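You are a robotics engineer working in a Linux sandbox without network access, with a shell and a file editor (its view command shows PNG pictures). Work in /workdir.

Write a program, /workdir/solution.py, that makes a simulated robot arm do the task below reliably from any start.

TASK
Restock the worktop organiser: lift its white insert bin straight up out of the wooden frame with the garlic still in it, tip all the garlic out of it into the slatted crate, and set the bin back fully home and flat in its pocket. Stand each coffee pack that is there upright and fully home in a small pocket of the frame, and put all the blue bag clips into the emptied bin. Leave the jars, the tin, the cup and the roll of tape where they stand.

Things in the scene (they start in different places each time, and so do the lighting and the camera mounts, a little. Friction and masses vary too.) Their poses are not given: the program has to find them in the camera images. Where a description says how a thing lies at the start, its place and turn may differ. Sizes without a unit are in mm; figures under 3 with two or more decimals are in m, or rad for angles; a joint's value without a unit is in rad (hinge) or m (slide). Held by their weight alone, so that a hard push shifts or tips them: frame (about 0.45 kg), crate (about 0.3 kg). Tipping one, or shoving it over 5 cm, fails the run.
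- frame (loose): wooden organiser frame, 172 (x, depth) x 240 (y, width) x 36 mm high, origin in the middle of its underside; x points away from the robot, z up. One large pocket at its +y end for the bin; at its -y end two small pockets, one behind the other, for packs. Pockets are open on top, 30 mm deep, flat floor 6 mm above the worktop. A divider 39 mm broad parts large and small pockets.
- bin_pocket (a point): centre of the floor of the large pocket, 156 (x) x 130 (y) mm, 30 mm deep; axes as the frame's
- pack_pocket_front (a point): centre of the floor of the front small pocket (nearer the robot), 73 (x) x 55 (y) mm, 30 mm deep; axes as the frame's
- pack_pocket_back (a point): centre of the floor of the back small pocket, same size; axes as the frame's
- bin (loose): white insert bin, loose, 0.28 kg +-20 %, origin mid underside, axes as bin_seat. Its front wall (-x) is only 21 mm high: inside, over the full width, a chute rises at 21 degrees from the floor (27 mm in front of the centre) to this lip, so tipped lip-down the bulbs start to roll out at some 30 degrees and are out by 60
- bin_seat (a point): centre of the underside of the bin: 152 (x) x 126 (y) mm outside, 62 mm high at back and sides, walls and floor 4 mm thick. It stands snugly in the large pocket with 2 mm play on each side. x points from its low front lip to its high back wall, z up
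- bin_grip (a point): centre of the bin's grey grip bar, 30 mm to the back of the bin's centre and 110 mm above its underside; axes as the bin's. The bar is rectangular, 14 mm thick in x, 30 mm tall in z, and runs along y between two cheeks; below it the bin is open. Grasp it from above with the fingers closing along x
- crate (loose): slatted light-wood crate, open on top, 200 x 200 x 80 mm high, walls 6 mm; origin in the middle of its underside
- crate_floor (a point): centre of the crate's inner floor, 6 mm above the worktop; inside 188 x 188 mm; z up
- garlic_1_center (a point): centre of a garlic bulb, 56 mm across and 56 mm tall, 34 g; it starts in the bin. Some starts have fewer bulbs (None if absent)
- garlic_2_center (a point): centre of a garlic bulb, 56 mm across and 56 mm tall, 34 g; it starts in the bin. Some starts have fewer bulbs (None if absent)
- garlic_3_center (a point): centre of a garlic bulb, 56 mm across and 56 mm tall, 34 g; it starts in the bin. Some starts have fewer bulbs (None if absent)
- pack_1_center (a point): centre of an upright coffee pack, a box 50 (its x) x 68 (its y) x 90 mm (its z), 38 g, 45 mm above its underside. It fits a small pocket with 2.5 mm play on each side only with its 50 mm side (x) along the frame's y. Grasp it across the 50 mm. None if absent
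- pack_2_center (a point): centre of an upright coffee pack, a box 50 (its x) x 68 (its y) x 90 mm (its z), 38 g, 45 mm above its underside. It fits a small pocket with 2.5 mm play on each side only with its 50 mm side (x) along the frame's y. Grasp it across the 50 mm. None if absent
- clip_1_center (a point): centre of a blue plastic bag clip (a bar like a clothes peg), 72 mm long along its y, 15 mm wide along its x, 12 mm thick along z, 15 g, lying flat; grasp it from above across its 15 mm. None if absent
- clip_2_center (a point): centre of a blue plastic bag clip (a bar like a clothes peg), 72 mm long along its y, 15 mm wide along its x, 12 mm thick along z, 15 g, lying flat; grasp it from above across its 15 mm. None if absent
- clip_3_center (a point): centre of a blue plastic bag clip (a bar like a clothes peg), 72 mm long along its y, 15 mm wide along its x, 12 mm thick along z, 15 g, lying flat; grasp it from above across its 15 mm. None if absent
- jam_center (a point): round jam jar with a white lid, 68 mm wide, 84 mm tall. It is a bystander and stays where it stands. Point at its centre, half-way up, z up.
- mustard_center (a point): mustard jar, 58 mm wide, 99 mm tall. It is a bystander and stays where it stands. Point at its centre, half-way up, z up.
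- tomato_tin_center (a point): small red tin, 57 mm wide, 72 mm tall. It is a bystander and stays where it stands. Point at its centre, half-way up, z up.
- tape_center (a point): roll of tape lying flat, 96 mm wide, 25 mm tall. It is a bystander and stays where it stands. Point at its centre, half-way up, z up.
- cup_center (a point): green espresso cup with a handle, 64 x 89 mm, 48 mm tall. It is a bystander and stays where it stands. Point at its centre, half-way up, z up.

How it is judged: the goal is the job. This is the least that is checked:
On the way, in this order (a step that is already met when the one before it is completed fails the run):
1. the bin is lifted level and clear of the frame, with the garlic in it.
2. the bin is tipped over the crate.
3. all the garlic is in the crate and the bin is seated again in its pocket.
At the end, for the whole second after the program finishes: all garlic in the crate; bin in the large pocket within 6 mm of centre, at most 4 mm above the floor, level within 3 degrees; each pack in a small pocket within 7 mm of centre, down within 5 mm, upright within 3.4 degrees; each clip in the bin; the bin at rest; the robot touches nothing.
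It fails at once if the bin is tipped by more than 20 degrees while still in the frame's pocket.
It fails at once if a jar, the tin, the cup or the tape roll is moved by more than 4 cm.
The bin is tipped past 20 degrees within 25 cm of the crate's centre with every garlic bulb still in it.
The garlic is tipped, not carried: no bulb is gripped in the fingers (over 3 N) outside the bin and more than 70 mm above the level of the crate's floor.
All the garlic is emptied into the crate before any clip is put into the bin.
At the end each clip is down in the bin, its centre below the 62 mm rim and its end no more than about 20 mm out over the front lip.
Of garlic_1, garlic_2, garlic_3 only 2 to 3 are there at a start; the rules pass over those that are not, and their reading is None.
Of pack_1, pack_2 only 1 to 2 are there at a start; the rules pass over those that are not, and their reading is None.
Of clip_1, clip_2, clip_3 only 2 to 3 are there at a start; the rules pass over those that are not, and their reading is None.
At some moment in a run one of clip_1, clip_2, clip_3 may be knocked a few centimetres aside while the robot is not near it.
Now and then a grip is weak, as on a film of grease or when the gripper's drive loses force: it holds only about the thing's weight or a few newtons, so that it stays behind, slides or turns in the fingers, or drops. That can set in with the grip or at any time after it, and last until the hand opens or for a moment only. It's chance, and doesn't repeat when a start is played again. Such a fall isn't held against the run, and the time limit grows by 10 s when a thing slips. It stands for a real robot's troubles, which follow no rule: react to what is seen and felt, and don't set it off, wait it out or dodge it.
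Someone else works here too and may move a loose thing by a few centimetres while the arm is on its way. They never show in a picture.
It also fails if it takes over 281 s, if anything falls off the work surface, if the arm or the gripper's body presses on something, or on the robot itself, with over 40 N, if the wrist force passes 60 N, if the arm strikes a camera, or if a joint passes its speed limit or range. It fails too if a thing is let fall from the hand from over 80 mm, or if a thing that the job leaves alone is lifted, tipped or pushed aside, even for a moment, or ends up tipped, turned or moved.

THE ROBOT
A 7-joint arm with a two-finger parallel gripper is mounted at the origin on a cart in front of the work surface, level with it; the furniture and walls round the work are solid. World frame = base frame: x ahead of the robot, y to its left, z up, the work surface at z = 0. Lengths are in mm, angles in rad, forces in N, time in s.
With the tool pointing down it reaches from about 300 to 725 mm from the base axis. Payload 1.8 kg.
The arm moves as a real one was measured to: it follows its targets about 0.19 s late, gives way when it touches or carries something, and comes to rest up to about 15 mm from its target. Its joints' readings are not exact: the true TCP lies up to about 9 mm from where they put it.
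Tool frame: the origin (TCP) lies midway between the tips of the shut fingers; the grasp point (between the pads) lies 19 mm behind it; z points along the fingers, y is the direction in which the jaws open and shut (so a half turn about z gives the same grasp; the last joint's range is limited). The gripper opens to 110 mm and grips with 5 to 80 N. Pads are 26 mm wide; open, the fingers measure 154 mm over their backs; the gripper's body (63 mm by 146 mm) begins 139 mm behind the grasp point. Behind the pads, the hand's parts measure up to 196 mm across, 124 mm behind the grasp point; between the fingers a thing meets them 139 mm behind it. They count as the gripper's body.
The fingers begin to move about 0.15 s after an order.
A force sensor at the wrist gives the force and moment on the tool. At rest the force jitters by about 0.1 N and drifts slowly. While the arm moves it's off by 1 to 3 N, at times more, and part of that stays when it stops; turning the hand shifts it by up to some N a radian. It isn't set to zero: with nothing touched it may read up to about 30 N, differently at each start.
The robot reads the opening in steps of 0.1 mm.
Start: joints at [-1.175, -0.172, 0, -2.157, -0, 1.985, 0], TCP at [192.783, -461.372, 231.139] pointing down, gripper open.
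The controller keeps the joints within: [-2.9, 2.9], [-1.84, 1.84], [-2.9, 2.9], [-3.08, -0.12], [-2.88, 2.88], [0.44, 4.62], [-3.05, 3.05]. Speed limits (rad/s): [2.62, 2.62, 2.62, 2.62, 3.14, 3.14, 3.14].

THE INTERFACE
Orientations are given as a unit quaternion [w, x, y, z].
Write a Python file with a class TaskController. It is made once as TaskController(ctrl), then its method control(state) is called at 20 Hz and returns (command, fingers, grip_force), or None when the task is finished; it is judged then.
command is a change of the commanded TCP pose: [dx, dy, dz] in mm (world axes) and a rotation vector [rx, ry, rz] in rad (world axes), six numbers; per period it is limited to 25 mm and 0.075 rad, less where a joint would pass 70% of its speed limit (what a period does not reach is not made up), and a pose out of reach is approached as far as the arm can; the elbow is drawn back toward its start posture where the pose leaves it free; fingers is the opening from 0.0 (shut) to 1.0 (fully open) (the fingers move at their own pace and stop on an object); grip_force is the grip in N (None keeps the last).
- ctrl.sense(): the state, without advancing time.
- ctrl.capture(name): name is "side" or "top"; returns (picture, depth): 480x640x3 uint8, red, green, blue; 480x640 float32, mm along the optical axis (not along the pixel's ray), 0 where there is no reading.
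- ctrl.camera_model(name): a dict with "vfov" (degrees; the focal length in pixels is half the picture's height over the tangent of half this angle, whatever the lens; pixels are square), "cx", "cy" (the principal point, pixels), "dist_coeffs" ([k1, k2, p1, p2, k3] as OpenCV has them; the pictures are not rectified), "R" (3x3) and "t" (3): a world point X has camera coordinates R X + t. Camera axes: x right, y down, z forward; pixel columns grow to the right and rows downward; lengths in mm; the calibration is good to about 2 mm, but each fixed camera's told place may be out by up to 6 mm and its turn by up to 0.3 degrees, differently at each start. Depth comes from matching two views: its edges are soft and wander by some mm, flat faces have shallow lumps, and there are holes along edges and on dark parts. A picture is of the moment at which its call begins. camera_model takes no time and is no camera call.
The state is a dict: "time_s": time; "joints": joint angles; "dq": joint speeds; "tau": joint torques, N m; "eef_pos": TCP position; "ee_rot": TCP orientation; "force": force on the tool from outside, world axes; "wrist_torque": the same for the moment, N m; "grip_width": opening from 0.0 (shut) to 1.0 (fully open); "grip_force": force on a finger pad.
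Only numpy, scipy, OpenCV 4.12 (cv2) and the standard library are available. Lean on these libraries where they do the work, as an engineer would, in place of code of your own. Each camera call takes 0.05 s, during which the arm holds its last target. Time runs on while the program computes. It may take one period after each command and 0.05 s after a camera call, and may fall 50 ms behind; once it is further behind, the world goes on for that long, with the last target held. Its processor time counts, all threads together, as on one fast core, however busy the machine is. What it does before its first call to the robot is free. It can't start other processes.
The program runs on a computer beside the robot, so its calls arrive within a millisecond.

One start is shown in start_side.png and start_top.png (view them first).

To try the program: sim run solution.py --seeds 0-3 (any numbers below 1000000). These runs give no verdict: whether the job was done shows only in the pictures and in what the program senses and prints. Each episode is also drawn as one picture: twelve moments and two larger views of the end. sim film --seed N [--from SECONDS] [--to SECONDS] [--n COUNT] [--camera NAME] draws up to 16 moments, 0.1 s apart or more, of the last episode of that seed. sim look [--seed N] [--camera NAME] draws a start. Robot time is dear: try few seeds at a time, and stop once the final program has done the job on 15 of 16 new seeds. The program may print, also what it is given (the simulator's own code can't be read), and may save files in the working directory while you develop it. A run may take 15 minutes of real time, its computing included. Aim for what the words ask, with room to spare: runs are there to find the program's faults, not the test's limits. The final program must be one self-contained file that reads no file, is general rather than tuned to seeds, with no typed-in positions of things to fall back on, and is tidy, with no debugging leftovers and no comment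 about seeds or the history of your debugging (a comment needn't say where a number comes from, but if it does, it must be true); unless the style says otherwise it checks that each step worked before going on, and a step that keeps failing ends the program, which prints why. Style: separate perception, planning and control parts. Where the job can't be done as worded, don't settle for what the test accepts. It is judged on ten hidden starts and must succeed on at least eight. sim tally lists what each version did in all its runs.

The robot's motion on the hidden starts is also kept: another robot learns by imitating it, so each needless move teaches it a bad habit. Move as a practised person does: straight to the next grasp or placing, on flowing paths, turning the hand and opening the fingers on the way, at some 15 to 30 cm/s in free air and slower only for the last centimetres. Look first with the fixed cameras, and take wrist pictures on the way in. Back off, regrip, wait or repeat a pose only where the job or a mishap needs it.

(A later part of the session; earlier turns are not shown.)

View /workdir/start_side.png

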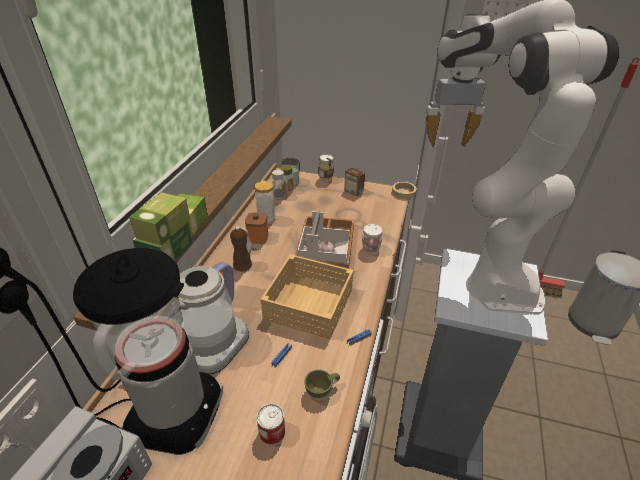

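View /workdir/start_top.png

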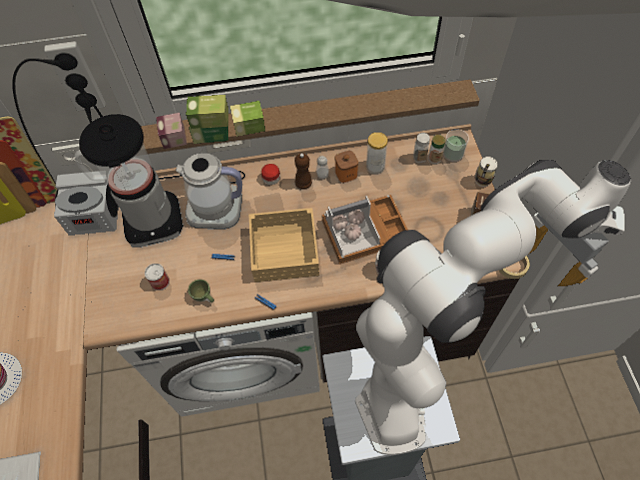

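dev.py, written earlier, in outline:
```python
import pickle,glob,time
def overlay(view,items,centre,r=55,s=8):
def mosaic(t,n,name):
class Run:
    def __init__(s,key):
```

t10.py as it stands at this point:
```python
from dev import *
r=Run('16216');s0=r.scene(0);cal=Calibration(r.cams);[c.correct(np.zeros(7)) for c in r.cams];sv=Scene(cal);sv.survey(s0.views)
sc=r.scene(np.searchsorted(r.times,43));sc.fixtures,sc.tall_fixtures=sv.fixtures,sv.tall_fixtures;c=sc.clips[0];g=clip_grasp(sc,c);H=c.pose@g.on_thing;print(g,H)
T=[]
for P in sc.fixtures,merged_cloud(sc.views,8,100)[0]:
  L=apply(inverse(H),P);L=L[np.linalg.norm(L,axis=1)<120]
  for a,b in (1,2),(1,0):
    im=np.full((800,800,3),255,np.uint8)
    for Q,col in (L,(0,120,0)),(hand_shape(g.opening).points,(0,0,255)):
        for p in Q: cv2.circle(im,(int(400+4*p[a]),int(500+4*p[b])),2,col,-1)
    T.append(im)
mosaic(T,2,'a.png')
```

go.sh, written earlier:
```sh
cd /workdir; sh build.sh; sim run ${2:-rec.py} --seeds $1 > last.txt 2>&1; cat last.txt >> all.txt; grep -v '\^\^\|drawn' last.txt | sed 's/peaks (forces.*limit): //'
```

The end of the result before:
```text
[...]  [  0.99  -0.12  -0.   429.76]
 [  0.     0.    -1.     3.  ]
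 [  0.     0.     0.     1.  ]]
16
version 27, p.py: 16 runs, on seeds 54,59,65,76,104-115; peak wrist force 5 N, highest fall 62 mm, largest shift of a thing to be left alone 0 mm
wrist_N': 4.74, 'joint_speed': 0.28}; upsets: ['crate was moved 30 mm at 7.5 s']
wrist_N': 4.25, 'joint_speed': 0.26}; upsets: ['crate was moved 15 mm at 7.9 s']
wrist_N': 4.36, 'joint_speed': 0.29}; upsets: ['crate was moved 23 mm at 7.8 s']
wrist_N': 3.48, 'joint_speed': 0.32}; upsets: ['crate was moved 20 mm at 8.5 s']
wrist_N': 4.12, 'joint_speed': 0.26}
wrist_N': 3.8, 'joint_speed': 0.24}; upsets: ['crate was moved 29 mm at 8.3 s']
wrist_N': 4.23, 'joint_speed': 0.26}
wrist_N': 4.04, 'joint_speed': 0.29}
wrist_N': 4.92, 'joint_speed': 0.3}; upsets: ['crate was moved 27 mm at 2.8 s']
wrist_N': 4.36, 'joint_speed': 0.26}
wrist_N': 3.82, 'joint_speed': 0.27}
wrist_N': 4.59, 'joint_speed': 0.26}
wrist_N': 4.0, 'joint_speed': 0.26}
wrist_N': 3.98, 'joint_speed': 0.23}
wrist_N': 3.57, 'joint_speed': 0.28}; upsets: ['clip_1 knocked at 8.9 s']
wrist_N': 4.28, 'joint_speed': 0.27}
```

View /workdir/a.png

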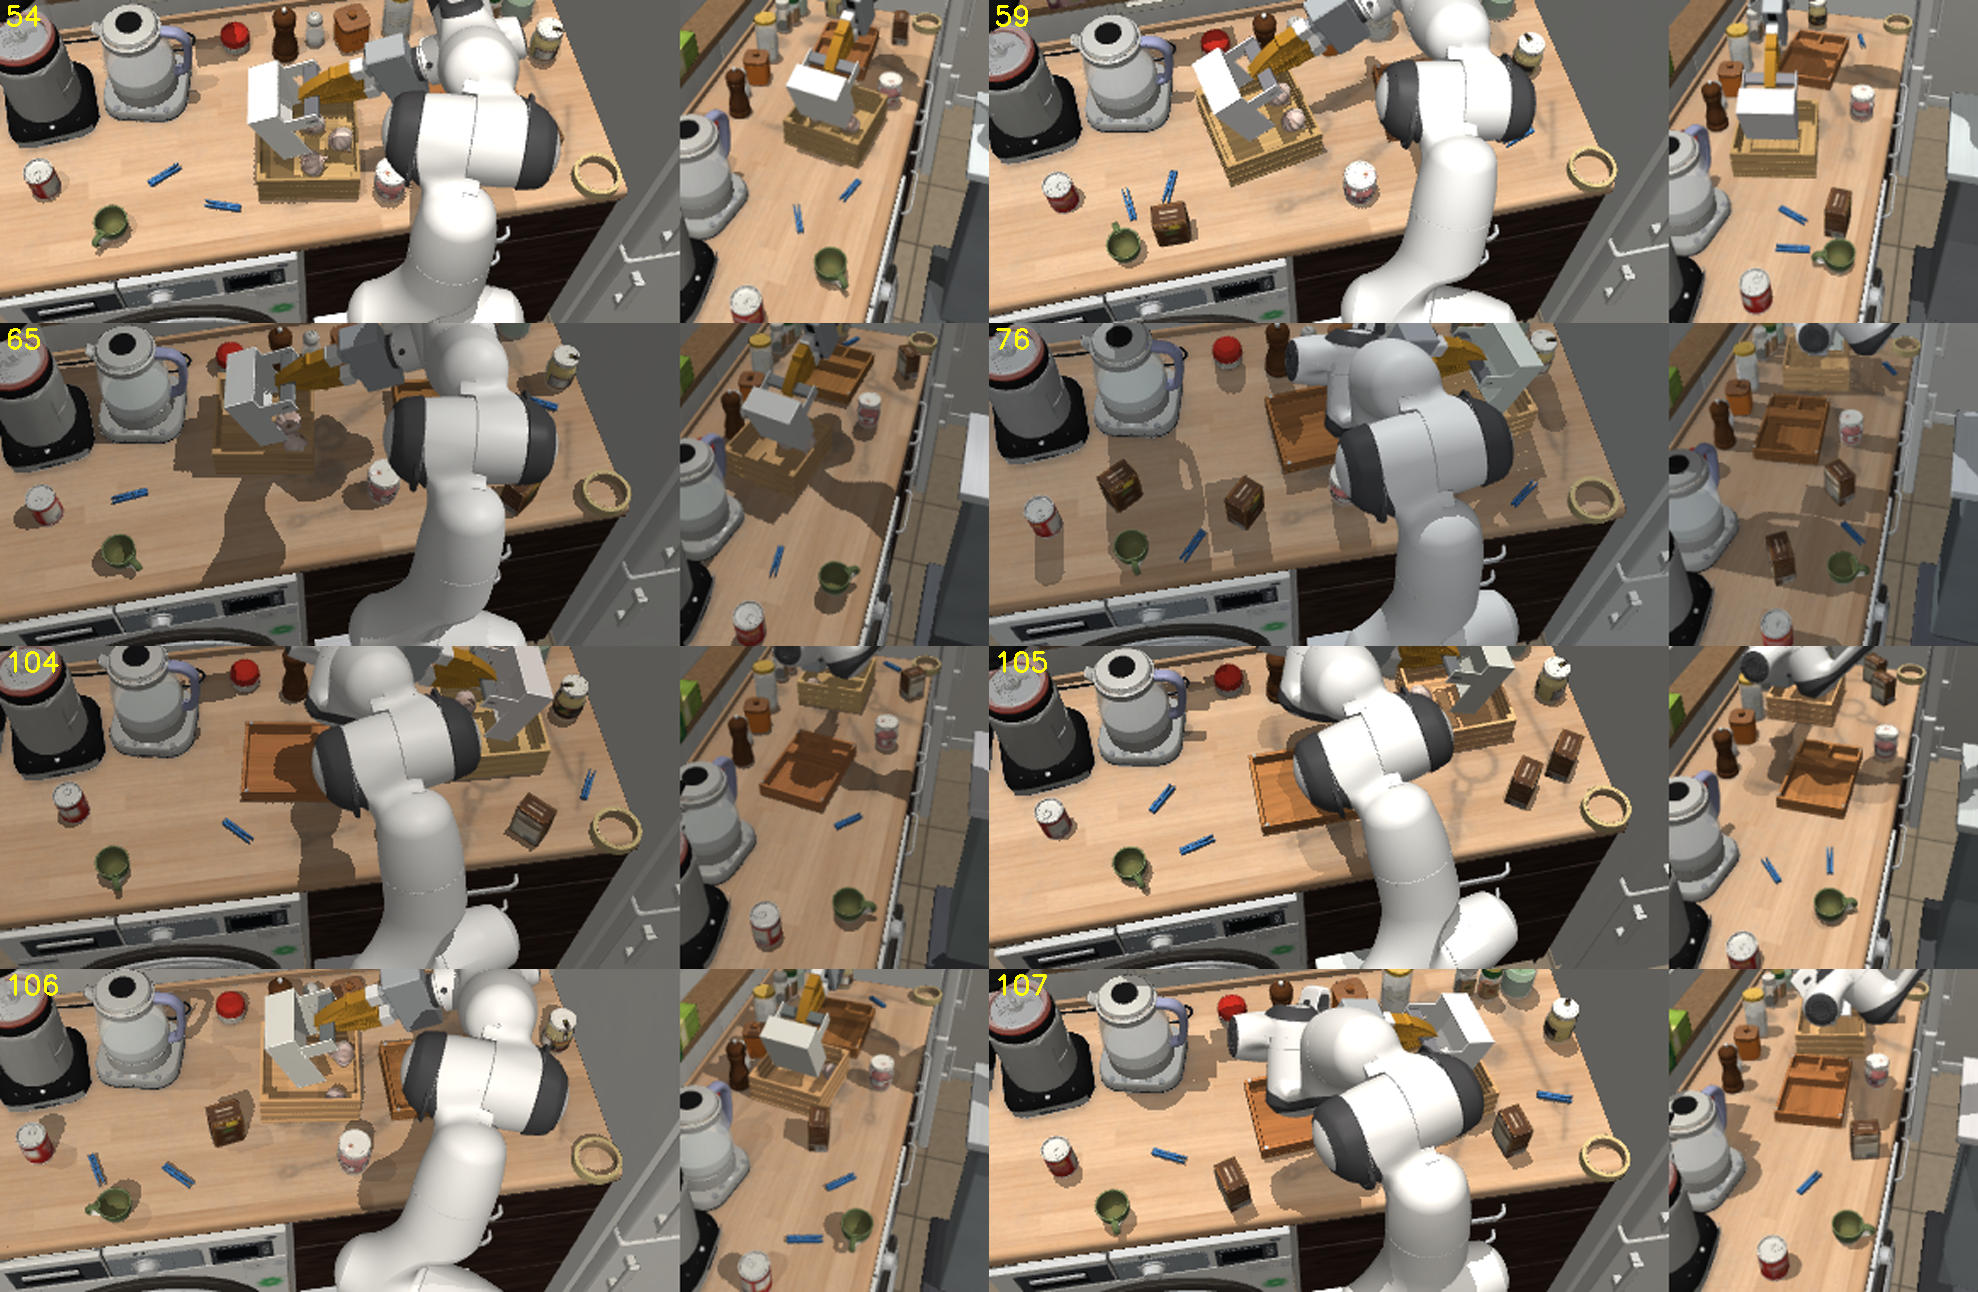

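```bash
cd /workdir && cat go.sh && sh go.sh 52 2>&1 | tail -30; sim tally | tail -8
```

```bash
cd /workdir && wc -l solution.py && cat src/6_task.py
```

```text
cd /workdir; sh build.sh; sim run ${2:-rec.py} --seeds $1 > last.txt 2>&1; cat last.txt >> all.txt; grep -v '\^\^\|drawn' last.txt | sed 's/peaks (forces.*limit): //'
seed 52: ran (65.22 s, 1.17 s of it while the program computed)
  {'wrist_N': 8.01, 'joint_speed': 0.52}; upsets: ['clip_1 knocked at 20.8 s']
  printed:
      4.5 got bin w11.7 at [ 555.7 -192.2   92.7] frame [ 517.1 -232.8] rel [-0.1 46.9  6. ] m0.00
    Mishap at 4.6 s: the grip gave way
      5.3 put bin w10.6 at [ 556.1 -192.1   94.8] frame [ 517.1 -232.8] rel [-0.2 46.9  6. ] m0.00
      5.9 got bin w11.0 at [ 555.5 -191.6   91.5] frame [ 517.2 -232.5] rel [-0.2 47.   6. ] m0.00
      15.4 put bin w11.0 at [ 556.1 -192.1   91.6] frame [ 517.2 -232.7] rel [ 0. 47.  6.] m0.00
      20.0 got pack w47.8 at [384.1 260.7  58.9] frame [ 516.9 -232.7] rel [-229.4  456.8   45. ] m0.83
      25.7 put pack w47.8 at [ 461.4 -306.8   65. ] frame [ 516.9 -232.6] rel [-41.5 -84.5  51. ] m0.83
      28.9 got clip w12.0 at [ 356.6 -245.2    2.4] frame [ 516.7 -232.3] rel [-155.4  -45.3    6. ] m1.00
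    Mishap at 29.0 s: the grip gave way
      29.7 put clip w14.4 at [ 357.6 -244.4    3. ] frame [ 516.7 -232.3] rel [-154.7  -44.1    6. ] m1.00
      30.3 got clip w11.9 at [ 357.3 -244.5    2.7] frame [ 516.7 -232.3] rel [-154.7  -44.1    6. ] m0.85
      33.3 put clip w11.9 at [ 497.6 -198.1   26.7] frame [ 516.7 -232.3] rel [-25.9  29.7  30. ] m0.85
      39.6 got clip w10.1 at [467.7 428.4   2.2] frame [ 516.5 -232.4] rel [-176.1  601.4    6. ] m1.00
    Mishap at 39.6 s: the grip gave way
      40.4 put clip w14.4 at [468.1 427.9   1.8] frame [ 516.5 -232.4] rel [-176.3  601.4    6. ] m1.00
      45.7 got clip w12.1 at [359.9 441.8   2.1] frame [ 516.4 -232.1] rel [-288.4  629.8    6. ] m1.00
      50.5 put clip w12.0 at [ 503.8 -162.7   26. ] frame [ 516.4 -232.2] rel [-25.5  65.6  29.9] m1.00
      56.8 got clip w9.9 at [467.7 428.4   2.3] frame [ 516.4 -232.3] rel [-176.1  601.3    6. ] m1.00
      61.8 put clip w9.9 at [ 465.6 -171.9   25.8] frame [ 516.4 -232.4] rel [-25.2  49.2  29.4] m1.00
    Done: 1 pack(s) and 3 clips put away
    key 16216
1 run
version 22, rec.py: 12 runs, on seeds 75-86; peak wrist force 10 N, highest fall 102 mm, largest shift of a thing to be left alone 0 mm
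version 23, rec.py: 8 runs, on seeds 65,75,87-92; peak wrist force 9 N, highest fall 98 mm, largest shift of a thing to be left alone 0 mm
version 24, rec.py: 13 runs, on seeds 52,65,93-103; peak wrist force 10 N, highest fall 122 mm, largest shift of a thing to be left alone 8 mm
version 25, p.py: 1 runs, on seeds 52; peak wrist force 4 N, highest fall 122 mm, largest shift of a thing to be left alone 0 mm
version 26, p.py: 1 runs, on seeds 52; peak wrist force 4 N, highest fall 45 mm, largest shift of a thing to be left alone 0 mm
version 27, p.py: 16 runs, on seeds 54,59,65,76,104-115; peak wrist force 5 N, highest fall 62 mm, largest shift of a thing to be left alone 0 mm
version 28, rec.py: 1 runs, on seeds 52; peak wrist force 8 N, highest fall 42 mm, largest shift of a thing to be left alone 8 mm
The program as it stands hasn't run.
```

```text
1864 solution.py
# =============================================================================
# Task: each step is a generator that yields once per control period
# =============================================================================

FAST, MODERATE, SLOW = 240.0, 100.0, 45.0
TIP_SPEED = 0.6
BIN_WEIGHT, GARLIC_WEIGHT = 2.7, 0.8
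TRIES = 5


class Mishap(Exception):
    """A step went wrong in a way that another try may mend."""


class Skills:
    """Looking, moving, picking and placing."""

    def __init__(self, ctrl, arm, scene):
        self.ctrl, self.arm, self.scene = ctrl, arm, scene
        self.wanted = self.held = self.grasp = self.picked_at = None

    def has_lost_it(self):
        return self.arm.width < self.grasp.width - 8

    def has_not_left(self):
        return self.picked_at is not None and self.arm.distance_to(self.picked_at) < 20

    def tick(self):
        """Let one period pass, watching the grip and the wrist force."""
        arm = self.arm
        yield
        if np.linalg.norm((arm.wrench(3) - arm.wrench(20))[:3]) > 14:
            raise Mishap("the hand ran into something")
        if self.held:
            if self.has_lost_it():
                raise Mishap("it slipped out of the fingers")
            if not self.has_not_left():
                self.picked_at = None
            if arm.pad_force < 0.6 * self.grasp.squeeze:
                arm.squeeze = 4 / 3 * self.grasp.squeeze
                if self.has_not_left():
                    raise Mishap("the grip gave way")

    def until(self, condition, timeout=15.0):
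        deadline = self.arm.path.time + timeout
        while not condition() and self.arm.path.time < deadline:
            yield from self.tick()

    def until_remaining(self, seconds):
        yield from self.until(lambda: self.arm.path.remaining() <= seconds)

    def take_views(self):
        views = []
        for camera in self.scene.calibration.cameras:
            self.arm.picture_due = True
            yield
            self.arm.picture_due = False
            state = self.ctrl.sense()
            views.append(View(camera, *self.ctrl.capture(camera.name), state["joints"],
                              state["grip_width"] * FULL_OPENING))
        return views

    def look(self):
        self.scene.update((yield from self.take_views()))

    def step_aside(self, side, sees_enough):
        """Swing the arm out of the cameras' way, no further than is needed, and look."""
        for stage in way_aside(self.scene, self.arm.goal, side):
            yield from self.travel(lambda: stage, careful=0)
            yield from self.until_remaining(0.2)
            yield from self.look()
            if sees_enough():
                break
        yield from self.until_remaining(-0.4)
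        yield from self.look()

    def travel(self, target, opening=None, careful=36):
        """Head for target(), setting the fingers and looking again on the way. Returns when it will be above it."""
        arm, path, goal = self.arm, self.arm.path, target()
        opening = arm.opening if opening is None else opening
        body = np.vstack([hand_shape(round(max(opening, arm.width))).points[::3], np.zeros(3)])
        if self.held:
            body = np.vstack([body, apply(self.held.in_hand, self.held.shape.points[::2])])
        waypoints = route(self.scene, arm.goal, goal, body)
        path.append(waypoints[0], MODERATE if self.held is self.scene.bin else 1.4 * MODERATE)
        departure = path.end
        for previous, waypoint in zip(waypoints, waypoints[1:]):
            last_stretch = np.linalg.norm((waypoints[-1] - previous)[:3, 3]) < careful
            path.append(waypoint, MODERATE if last_stretch else FAST)
        arrival = path.end
        if (waypoints[-1] - goal)[2, 3] > 75:
            path.append(raised(goal, 45), 1.8 * MODERATE)
        path.append(goal, 0.8 * MODERATE)
        yield from self.until(lambda: path.time > departure + 0.3)
        arm.opening = opening
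        for lead in [0.7] if self.held else [1.5, 0.7]:
            if arrival - path.time > lead:
                yield from self.until(lambda: path.time > arrival - lead)
                yield from self.look()
                path.amend(target())
        return arrival

    def reach(self, target, opening=None):
        """Move to target(), checking just above it that it is still there, and stopping at a touch."""
        arm = self.arm
        for _ in range(TRIES):
            arrival = yield from self.travel(target, opening)
            yield from self.until(lambda: arm.path.time > arrival + 0.1)
            yield from self.look()
            shift = twist_between(arm.goal, target())
            if np.linalg.norm(shift[:3]) < 6 and np.linalg.norm(shift[3:]) < 0.15:
                arm.path.amend(target())
                yield from self.feel(4.0)
                return
            arm.path.brake()
        raise Mishap("it does not stay in one place")

    def thread_in(self, goal, opening):
        """In a tight or slanting place, let the hand come to rest behind the goal, then go in along the fingers."""
        arm = self.arm
        arm.opening = opening
        yield from self.until(lambda: arm.distance_to(arm.goal) < 2.5, 2.5)
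        arm.path.append(goal, 1.3 * SLOW)
        yield from self.feel(2.5)

    def feel(self, limit):
        """Follow the path until it ends or something pushes back; then return the wrench from before the touch."""
        arm = self.arm
        while arm.path.remaining() > -0.65:
            yield from self.tick()
            before = np.median(list(arm.wrenches)[-12:-2], axis=0)
            if arm.wrench(1)[2] - before[2] > limit:
                arm.halt()
                return before
        return None

    def pick(self, locate, plan):
        """Grip the thing that locate() gives, with the grasp that plan() chooses; anew if the thing is moved."""
        arm, scene = self.arm, self.scene
        self.wanted = locate()
        grasp = planned_for = on_thing = None

        def target():
            nonlocal grasp, planned_for, on_thing
            thing = locate()
            if grasp is None or np.linalg.norm((thing.pose - planned_for)[:3, 3]) > 8:
                under_way, grasp, planned_for = grasp is not None, plan(scene, thing), thing.pose
                arm.opening = grasp.opening if under_way else arm.opening
                hand = thing.pose @ grasp.on_thing
                on_thing = inverse(thing.pose) @ (hand if thing is scene.bin else handier(scene, arm.goal, hand))
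            elif thing.shape is CLIP and thing.pose[:3, 0] @ planned_for[:3, 0] < 0:
                thing.pose = thing.pose @ HALF_TURN
            return thing.pose @ on_thing

        def is_tricky():
            return grasp.clearance < AMPLE_ROOM or (planned_for @ on_thing)[2, 2] > -0.99

        if arm.distance_to(target()) > 6 or arm.width < grasp.width:
            yield from self.reach(lambda: target() @ make_pose(-55 * UP * is_tricky()), grasp.opening)
            if is_tricky():
                yield from self.thread_in(target(), grasp.opening)
            yield from self.until(lambda: arm.distance_to(arm.goal) < 2, 0.3)
        if arm.distance_to(target()) > 7:
            raise Mishap("the fingers met something on the way down")
        arm.opening, arm.squeeze = 0.0, grasp.squeeze
        yield from self.until(lambda: arm.pad_force > 0.6 * grasp.squeeze or arm.width < grasp.width - 8, 0.7)
        yield from self.tick()
        if not -7 < arm.width - grasp.width < 3:
            arm.opening = grasp.opening
            raise Mishap(f"the fingers closed to {arm.width:.0f} mm instead of {grasp.width:.0f} mm")
        self.held, self.grasp, self.picked_at = locate(), grasp, arm.pose
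        self.held.in_hand = centred_between_pads(inverse(arm.pose) @ self.held.pose, grasp)
        self.scene.taken(self.held)

    def let_go(self, gap, pose=None):
        """Open the fingers the gap wider than the held thing, whose pose may be known better than by the grip."""
        self.scene.let_go(self.held, self.arm.pose @ self.held.in_hand if pose is None else pose)
        self.held, self.arm.opening, self.arm.load = None, self.grasp.width + gap, 0.0

    def release(self, gap, pose=None):
        """Let go, and look round while the fingers open."""
        self.let_go(gap, pose)
        yield from self.look()
        yield from self.until(lambda: self.arm.width > self.grasp.width + 2, 1.0)

    def leave_in_pocket(self, gap, home):
        thing = self.held
        yield from self.release(gap, home)
        if not self.scene.still_fits(thing):
            raise Mishap("it is not down in its pocket")

    def recover(self):
        """After a mishap: stop, get clear, and find out where things are now."""
        arm, scene, thing = self.arm, self.scene, self.held
        arm.pressing = False
        arm.halt()
        arm.wrenches.clear()
        lost = thing and self.has_lost_it()
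        if thing and not lost and self.has_not_left():
            yield from self.set_back()
            return
        if lost:
            self.let_go(0)
        arm.path.append(raised(arm.pose, 50), 1.4 * MODERATE)
        while arm.path.remaining() > -0.6:
            arm.wrenches.clear()
            yield
        yield from self.look()
        if not self.held and self.wanted.shape is not CLIP:
            yield from self.find_again(self.wanted)
        elif lost and not scene.shows_a_whole_clip(thing):
            yield from self.step_aside(side_away_from(thing), lambda: scene.shows_a_whole_clip(thing))

    def set_back(self):
        """Return a thing that has hardly been lifted to its place, to grip it afresh."""
        hand, self.picked_at = self.picked_at, None
        self.arm.path.append(hand, MODERATE)
        yield from self.until_remaining(-0.6)
        if self.held.shape is CLIP:
            self.scene.clips.append(self.held)
        yield from self.release(12, hand @ self.held.in_hand)

    def find_again(self, thing):
        """Find a bin or pack that is not where it was thought to be, moving the arm out of the view if need be."""
        away = side_away_from(thing)
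        for side in away, -away:
            found = self.scene.find_fallen(thing)
            if found and self.scene.is_in_plain_sight(thing):
                return
            yield from self.step_aside(side, lambda: found and self.scene.is_in_plain_sight(thing))
        if not self.scene.find_fallen(thing):
            raise Failure("a thing that fell cannot be found again")

    def put_down(self, goal):
        """Stand the held thing on the worktop, with the hand at the goal, and see how it has settled."""
        arm, thing = self.arm, self.held
        yield from self.reach(lambda: goal)
        yield from self.release(24)
        arm.path.append(arm.goal @ make_pose(-70 * UP), 1.4 * MODERATE)
        yield from self.until_remaining(-0.4)
        yield from self.look()
        self.scene.find_fallen(thing)

    def insert(self, home, turns):
        """Lower the held thing to home(), its pose on the floor of its pocket; one try for each slight turn."""
        arm, thing = self.arm, self.held

        def target(height=POCKET_DEPTH + 16, turn=0.0):
            return raised(home(), height) @ make_pose(yaw=turn) @ inverse(thing.in_hand)

        def height():
            return (arm.pose @ thing.in_hand - home())[2, 3]

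        yield from self.travel(target)
        for turn in turns:
            yield from self.until_remaining(-0.1)
            yield from self.look()
            arm.path.amend(target(turn=turn))
            arm.path.append(target(POCKET_DEPTH + 4, turn), SLOW / 2)
            yield from self.until_remaining(0.05)
            yield from self.until(lambda: np.linalg.norm((arm.pose - arm.goal)[:2, 3]) < 1.3, 0.6)
            arm.path.append(target(-7, turn), SLOW)
            before = yield from self.feel(2.5)
            self.scene.frame.disturbed()
            sunk = False
            if before is not None and abs(height() - POCKET_DEPTH) < 8:
                sunk = yield from self.slide_off_the_rim(before, home())
            if sunk or 4 < height() < POCKET_DEPTH - 8:
                arm.path.append(raised(arm.pose, -height() - 8), SLOW)
                yield from self.feel(6.0)
            if height() < 7:
                return
            print(f"It stopped {height():.0f} mm above the pocket's floor; lifting it to look again")
            arm.path.append(raised(arm.pose, max(POCKET_DEPTH + 16 - height(), 10)), MODERATE)
            yield from self.until_remaining(-0.4)
        raise Mishap("it does not go into its pocket")

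    def slide_off_the_rim(self, before, home):
        """Press lightly, and ease the held thing away from where it rests on the rim until it sinks in."""
        arm, level = self.arm, self.arm.pose[2, 3]
        print(f"Caught on the rim at {arm.clock:.1f} s; easing it in")
        half_size = np.abs(self.held.shape.corners[:, :2]).max(0)
        arm.path.restart(raised(arm.pose, -6))
        arm.pressing = True
        for wait in [0.3] + 6 * [0.55]:
            yield from self.until(lambda: arm.pose[2, 3] < level - 2.5, wait)
            if arm.pose[2, 3] < level - 2.5:
                break
            contact = arm.contact_point(before, FRAME_HEIGHT)
            if contact is None:
                arm.path.amend(raised(arm.goal, -2))
            else:
                side = apply(inverse(home), contact)[:2] / half_size
                arm.nudge(-2.5 * home[:2, :2] @ side / np.abs(side).max())
        arm.pressing = False
        return arm.pose[2, 3] < level - 2.5


class Job:
    """The steps of the job in order, each checked and tried again after a mishap."""

    def __init__(self, ctrl, arm, scene):
        self.arm, self.scene, self.do = arm, scene, Skills(ctrl, arm, scene)
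        self.poured = False
        self.clips_binned, self.clips_known = 0, 2
        self.sides_to_look_from = [1, -1]

    def run(self):
        self.scene.survey((yield from self.do.take_views()))
        mishaps, troubled = 0, False
        for _ in range(8 * TRIES):
            try:
                if troubled:
                    yield from self.do.recover()
                if (yield from self.next_step()):
                    print(f"Done: {len(self.scene.packs)} pack(s) and {self.clips_binned} clips put away")
                    return
                mishaps, troubled = 0, False
            except Mishap as mishap:
                print(f"Mishap at {self.arm.clock:.1f} s: {mishap}")
                mishaps, troubled = mishaps + 1, True
                away = side_away_from(self.do.wanted)
                self.sides_to_look_from = [away, -away]
                if mishaps == TRIES:
                    raise Failure(f"a step failed {TRIES} times running: {mishap}") from None
        raise Failure("things keep needing to be done again")

    def next_step(self):
        scene, held = self.scene, self.do.held
        self.clips_known = min(max(self.clips_known, self.clips_binned + len(scene.clips)), 3)
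        if held is scene.bin or not (held or self.poured and scene.bin_is_home):
            return self.empty_bin()
        thing = held or next_to_stow(scene, self.arm.pose)
        if thing is None:
            return self.finish()
        return self.stow_pack(thing) if thing.shape is PACK else self.stow_clip(thing)

    def empty_bin(self):
        scene, do = self.scene, self.do
        if not do.held:
            yield from do.pick(lambda: scene.bin, bin_grasp)
        if not self.poured:
            self.arm.load = BIN_WEIGHT + GARLIC_WEIGHT
            yield from self.pour()
        self.arm.load = BIN_WEIGHT
        yield from do.insert(lambda: scene.frame.pose @ BIN_POCKET, turns=[0, 0.012, -0.012])
        self.poured = not scene.garlic_in_bin()
        yield from do.leave_in_pocket(22, scene.frame.pose @ BIN_POCKET)
        scene.add_new_packs()

    def pour(self):
        arm, scene, do = self.arm, self.scene, self.do

        def hand_at(degrees):
            return tipped_bin(scene, degrees) @ inverse(scene.bin.in_hand)

        yield from do.travel(lambda: hand_at(0), careful=0)
        arm.path.append(hand_at(15), FAST, TIP_SPEED)
        yield from do.until_remaining(0.25)
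        yield from do.look()
        arm.path.amend(hand_at(15))
        for stages in (30, 42, 54, 66), (55, 76), (55, 76):
            for degrees in stages:
                arm.path.append(hand_at(degrees), FAST, TIP_SPEED)
            yield from do.until_remaining(-0.7)
            yield from do.look()
            if not scene.garlic_in_bin():
                self.poured = True
                return
        raise Failure("the garlic does not roll out of the bin")

    def stow_pack(self, pack):
        arm, scene, do = self.arm, self.scene, self.do
        if do.held:  # it would not go in, so it is gripped afresh
            spot = make_pose(free_spot(scene, pack) + (PACK_HEIGHT / 2 - 8) * UP, yaw_of(pack.pose))
            yield from do.put_down(spot @ inverse(pack.in_hand))
        if needs_righting(scene, pack):
            grasp, goal = righting_plan(scene, pack, arm.goal, arm.joints)
            yield from do.pick(lambda: pack, lambda *_: grasp)
            yield from do.put_down(goal)
            return
        yield from do.pick(lambda: pack, pack_grasp)
        seat = free_pack_seat(scene)
        seat = min((seat, seat @ HALF_TURN),
                   key=lambda pose: turning_cost(arm.pose, scene.frame.pose @ pose @ inverse(pack.in_hand)))
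        yield from do.insert(lambda: scene.frame.pose @ seat, turns=[0])
        yield from do.leave_in_pocket(10, scene.frame.pose @ seat)

    def stow_clip(self, clip):
        arm, scene, do = self.arm, self.scene, self.do

        def locate():
            nonlocal clip
            distances = [np.linalg.norm((other.pose - clip.pose)[:3, 3]) for other in scene.clips]
            if min(distances, default=np.inf) > 90:
                raise Mishap("the clip is no longer there")
            clip = scene.clips[np.argmin(distances)]
            return clip

        def target():
            berth = clip_berth(scene, self.clips_binned, forward)
            return min((pose @ inverse(clip.in_hand) for pose in (berth, berth @ HALF_TURN)),
                       key=lambda pose: turning_cost(start, pose) + 3 * crowds_the_bar(scene, pose))

        if not do.held:
            try:
                yield from do.pick(locate, clip_grasp)
            except Mishap:
                scene.clips = [other for other in scene.clips if other is not clip]
                raise
        start = arm.pose
        for forward in 0, 12, 24:
            try:
                yield from do.reach(target)
            except Mishap:
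                fell_into_bin = do.has_lost_it() and np.linalg.norm((arm.pose - target())[:2, 3]) < 12
                if not fell_into_bin:
                    raise
            if do.has_lost_it() or arm.distance_to(target()) < 25:
                yield from do.release(10)
                self.clips_binned += 1
                return
        raise Mishap("the clip cannot be lowered into the bin")

    def finish(self):
        """Withdraw and check the result. Returns whether the job is done."""
        arm, scene, do = self.arm, self.scene, self.do
        arm.path.append(raised(arm.goal, max(170 - arm.goal[2, 3], 0)), 1.8 * MODERATE)
        yield from do.until_remaining(-0.6)
        yield from do.look()
        for thing in scene.bin, *scene.packs:
            if not scene.still_fits(thing):
                yield from do.find_again(thing)
        scene.add_new_packs()
        if not scene.bin_is_home or next_to_stow(scene, arm.pose):
            return False
        missing = self.clips_binned < self.clips_known or not scene.packs
        unsure = self.clips_binned < 3 and scene.could_hide_a_clip()
        if self.sides_to_look_from and (missing or unsure):
            yield from do.step_aside(self.sides_to_look_from.pop(0), scene.shows_a_whole_clip)
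            return False
        if missing:
            raise Failure("a clip or a pack that should be there cannot be found")
        if scene.spilt_garlic():
            raise Failure("a garlic bulb lies outside the crate")
        return True


class TaskController:
    def __init__(self, ctrl):
        self.ctrl = ctrl
        calibration = Calibration([Camera(name, i, ctrl.camera_model(name)) for i, name in enumerate(("side", "top"))])
        self.arm = Arm(ctrl.sense(), calibration)
        self.job = Job(ctrl, self.arm, Scene(calibration))
        self.steps = self.job.run()

    def control(self, state):
        self.arm.sense(state)
        try:
            next(self.steps)
        except StopIteration:
            return None
        except Failure as failure:
            print(f"Stopped: {failure}")
            return None
        return self.arm.command(self.ctrl.sense()["time_s"])
```

```bash
cd /workdir && cat t9.py; ls data | tail -3; sim film --seed 52 --from 19 --to 64 --n 16 --camera top
```

```text
from dev import *
import re
# bystander shift: compare first and last pictures around each fixture cluster
for key in re.findall(r'key (\d+)',open('last.txt').read()):
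    r=Run(key);s0=r.scene(0);V0=s0.views;p,_=merged_cloud(V0,18,110);p=p[s0._unexplained(p,16)&(p[:,1]>-535)&(p[:,0]<680)];o=[]
    C=[np.median(p[g],axis=0) for g in clusters(p,100) if np.ptp(p[g,:2],axis=0).max()<115]
    last=[r.scene(k).views for k in range(len(r.times)-5,len(r.times))]
    for c in C:
        best=(0,None)
        for V in last:
            for a,b in zip(V0,V):
                u,v=a.camera.project(c[None])[0][0].astype(int)
                if v>455: continue
                m=cv2.matchTemplate(b.colour[v-18:v+18,u-18:u+18],a.colour[v-12:v+12,u-12:u+12],cv2.TM_CCOEFF_NORMED);_,s,_,l=cv2.minMaxLoc(m)
                best=max(best,(round(s,2),(l[0]-6,l[1]-6)))
        o.append(best)
    print(key,o)
s5.pkl
s6.pkl
s7.pkl
picture: /workdir/pics/part_4_52.png
```

View /workdir/pics/part_4_52.png

```bash
cd /workdir && cat > t10.py <<'E'
from dev import *
r=Run('16216')
c=np.array([[467.7,428.4,20.]])
tiles=[]
for k,t in enumerate(r.times):
    pass
ts=np.array(r.times)
want=[0,19,22,36,38.5,43,47,53,55,60,62,65]
for w in want:
    k=int(np.argmin(abs(ts-w)))
    V=r.scene(k).views
    col=[]
    for a in V:
        u,v=a.camera.project(c)[0][0].astype(int)
        im=cv2.copyMakeBorder(a.colour,60,60,60,60,0)[v:v+120,u:u+120]
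        im=cv2.resize(im,None,fx=2.5,fy=2.5,interpolation=cv2.INTER_CUBIC)[:,:,::-1].copy()
        cv2.putText(im,f"{ts[k]:.1f}",(3,15),0,.5,(0,0,255),1)
        cv2.drawMarker(im,(150,150),(0,0,255),0,10)
        col.append(im)
    tiles.append(np.vstack(col))
cv2.imwrite('a.png',np.vstack([np.hstack(tiles[:6]),np.hstack(tiles[6:])]))
E
python t10.py
```

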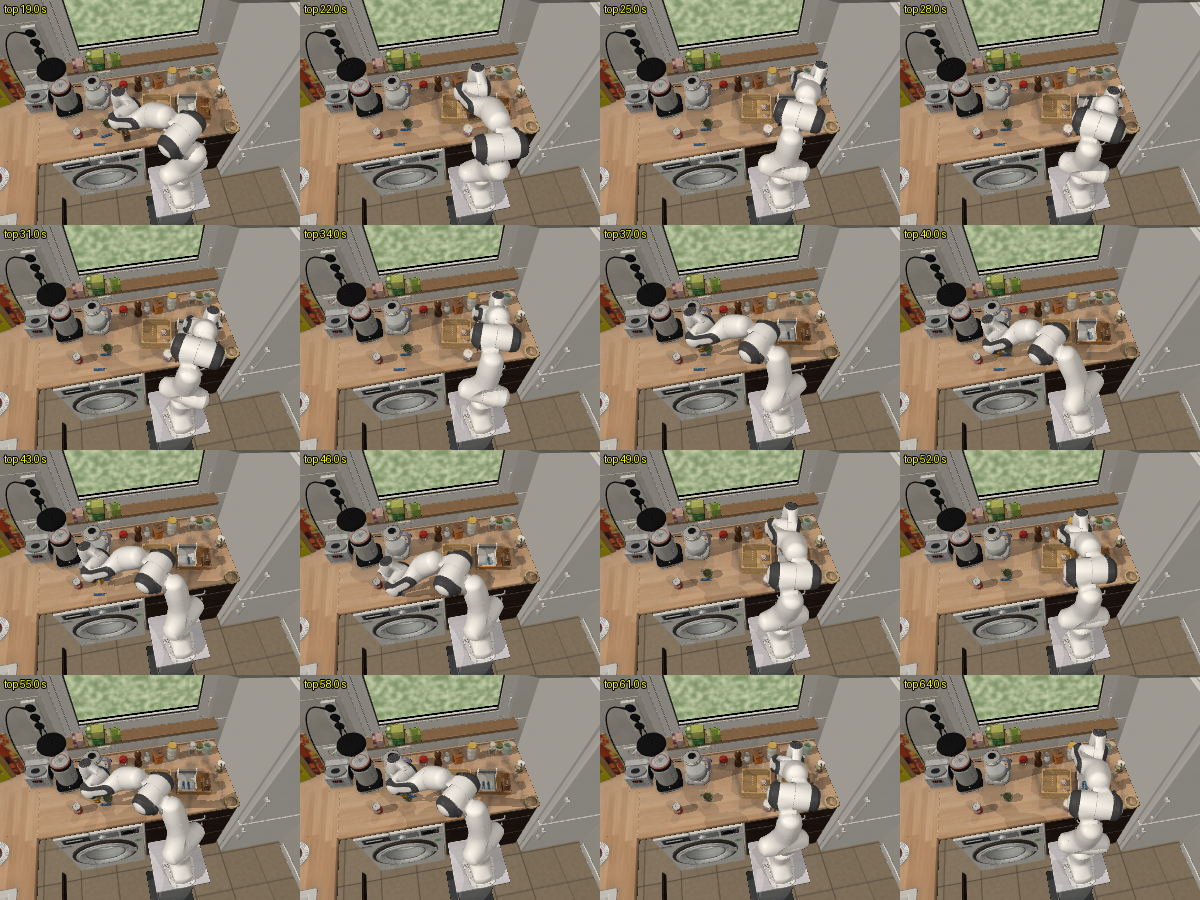

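```text
[ WARN:0@0.589] global loadsave.cpp:1063 imwrite_ Unsupported depth image for selected encoder is fallbacked to CV_8U.
```

View /workdir/a.png

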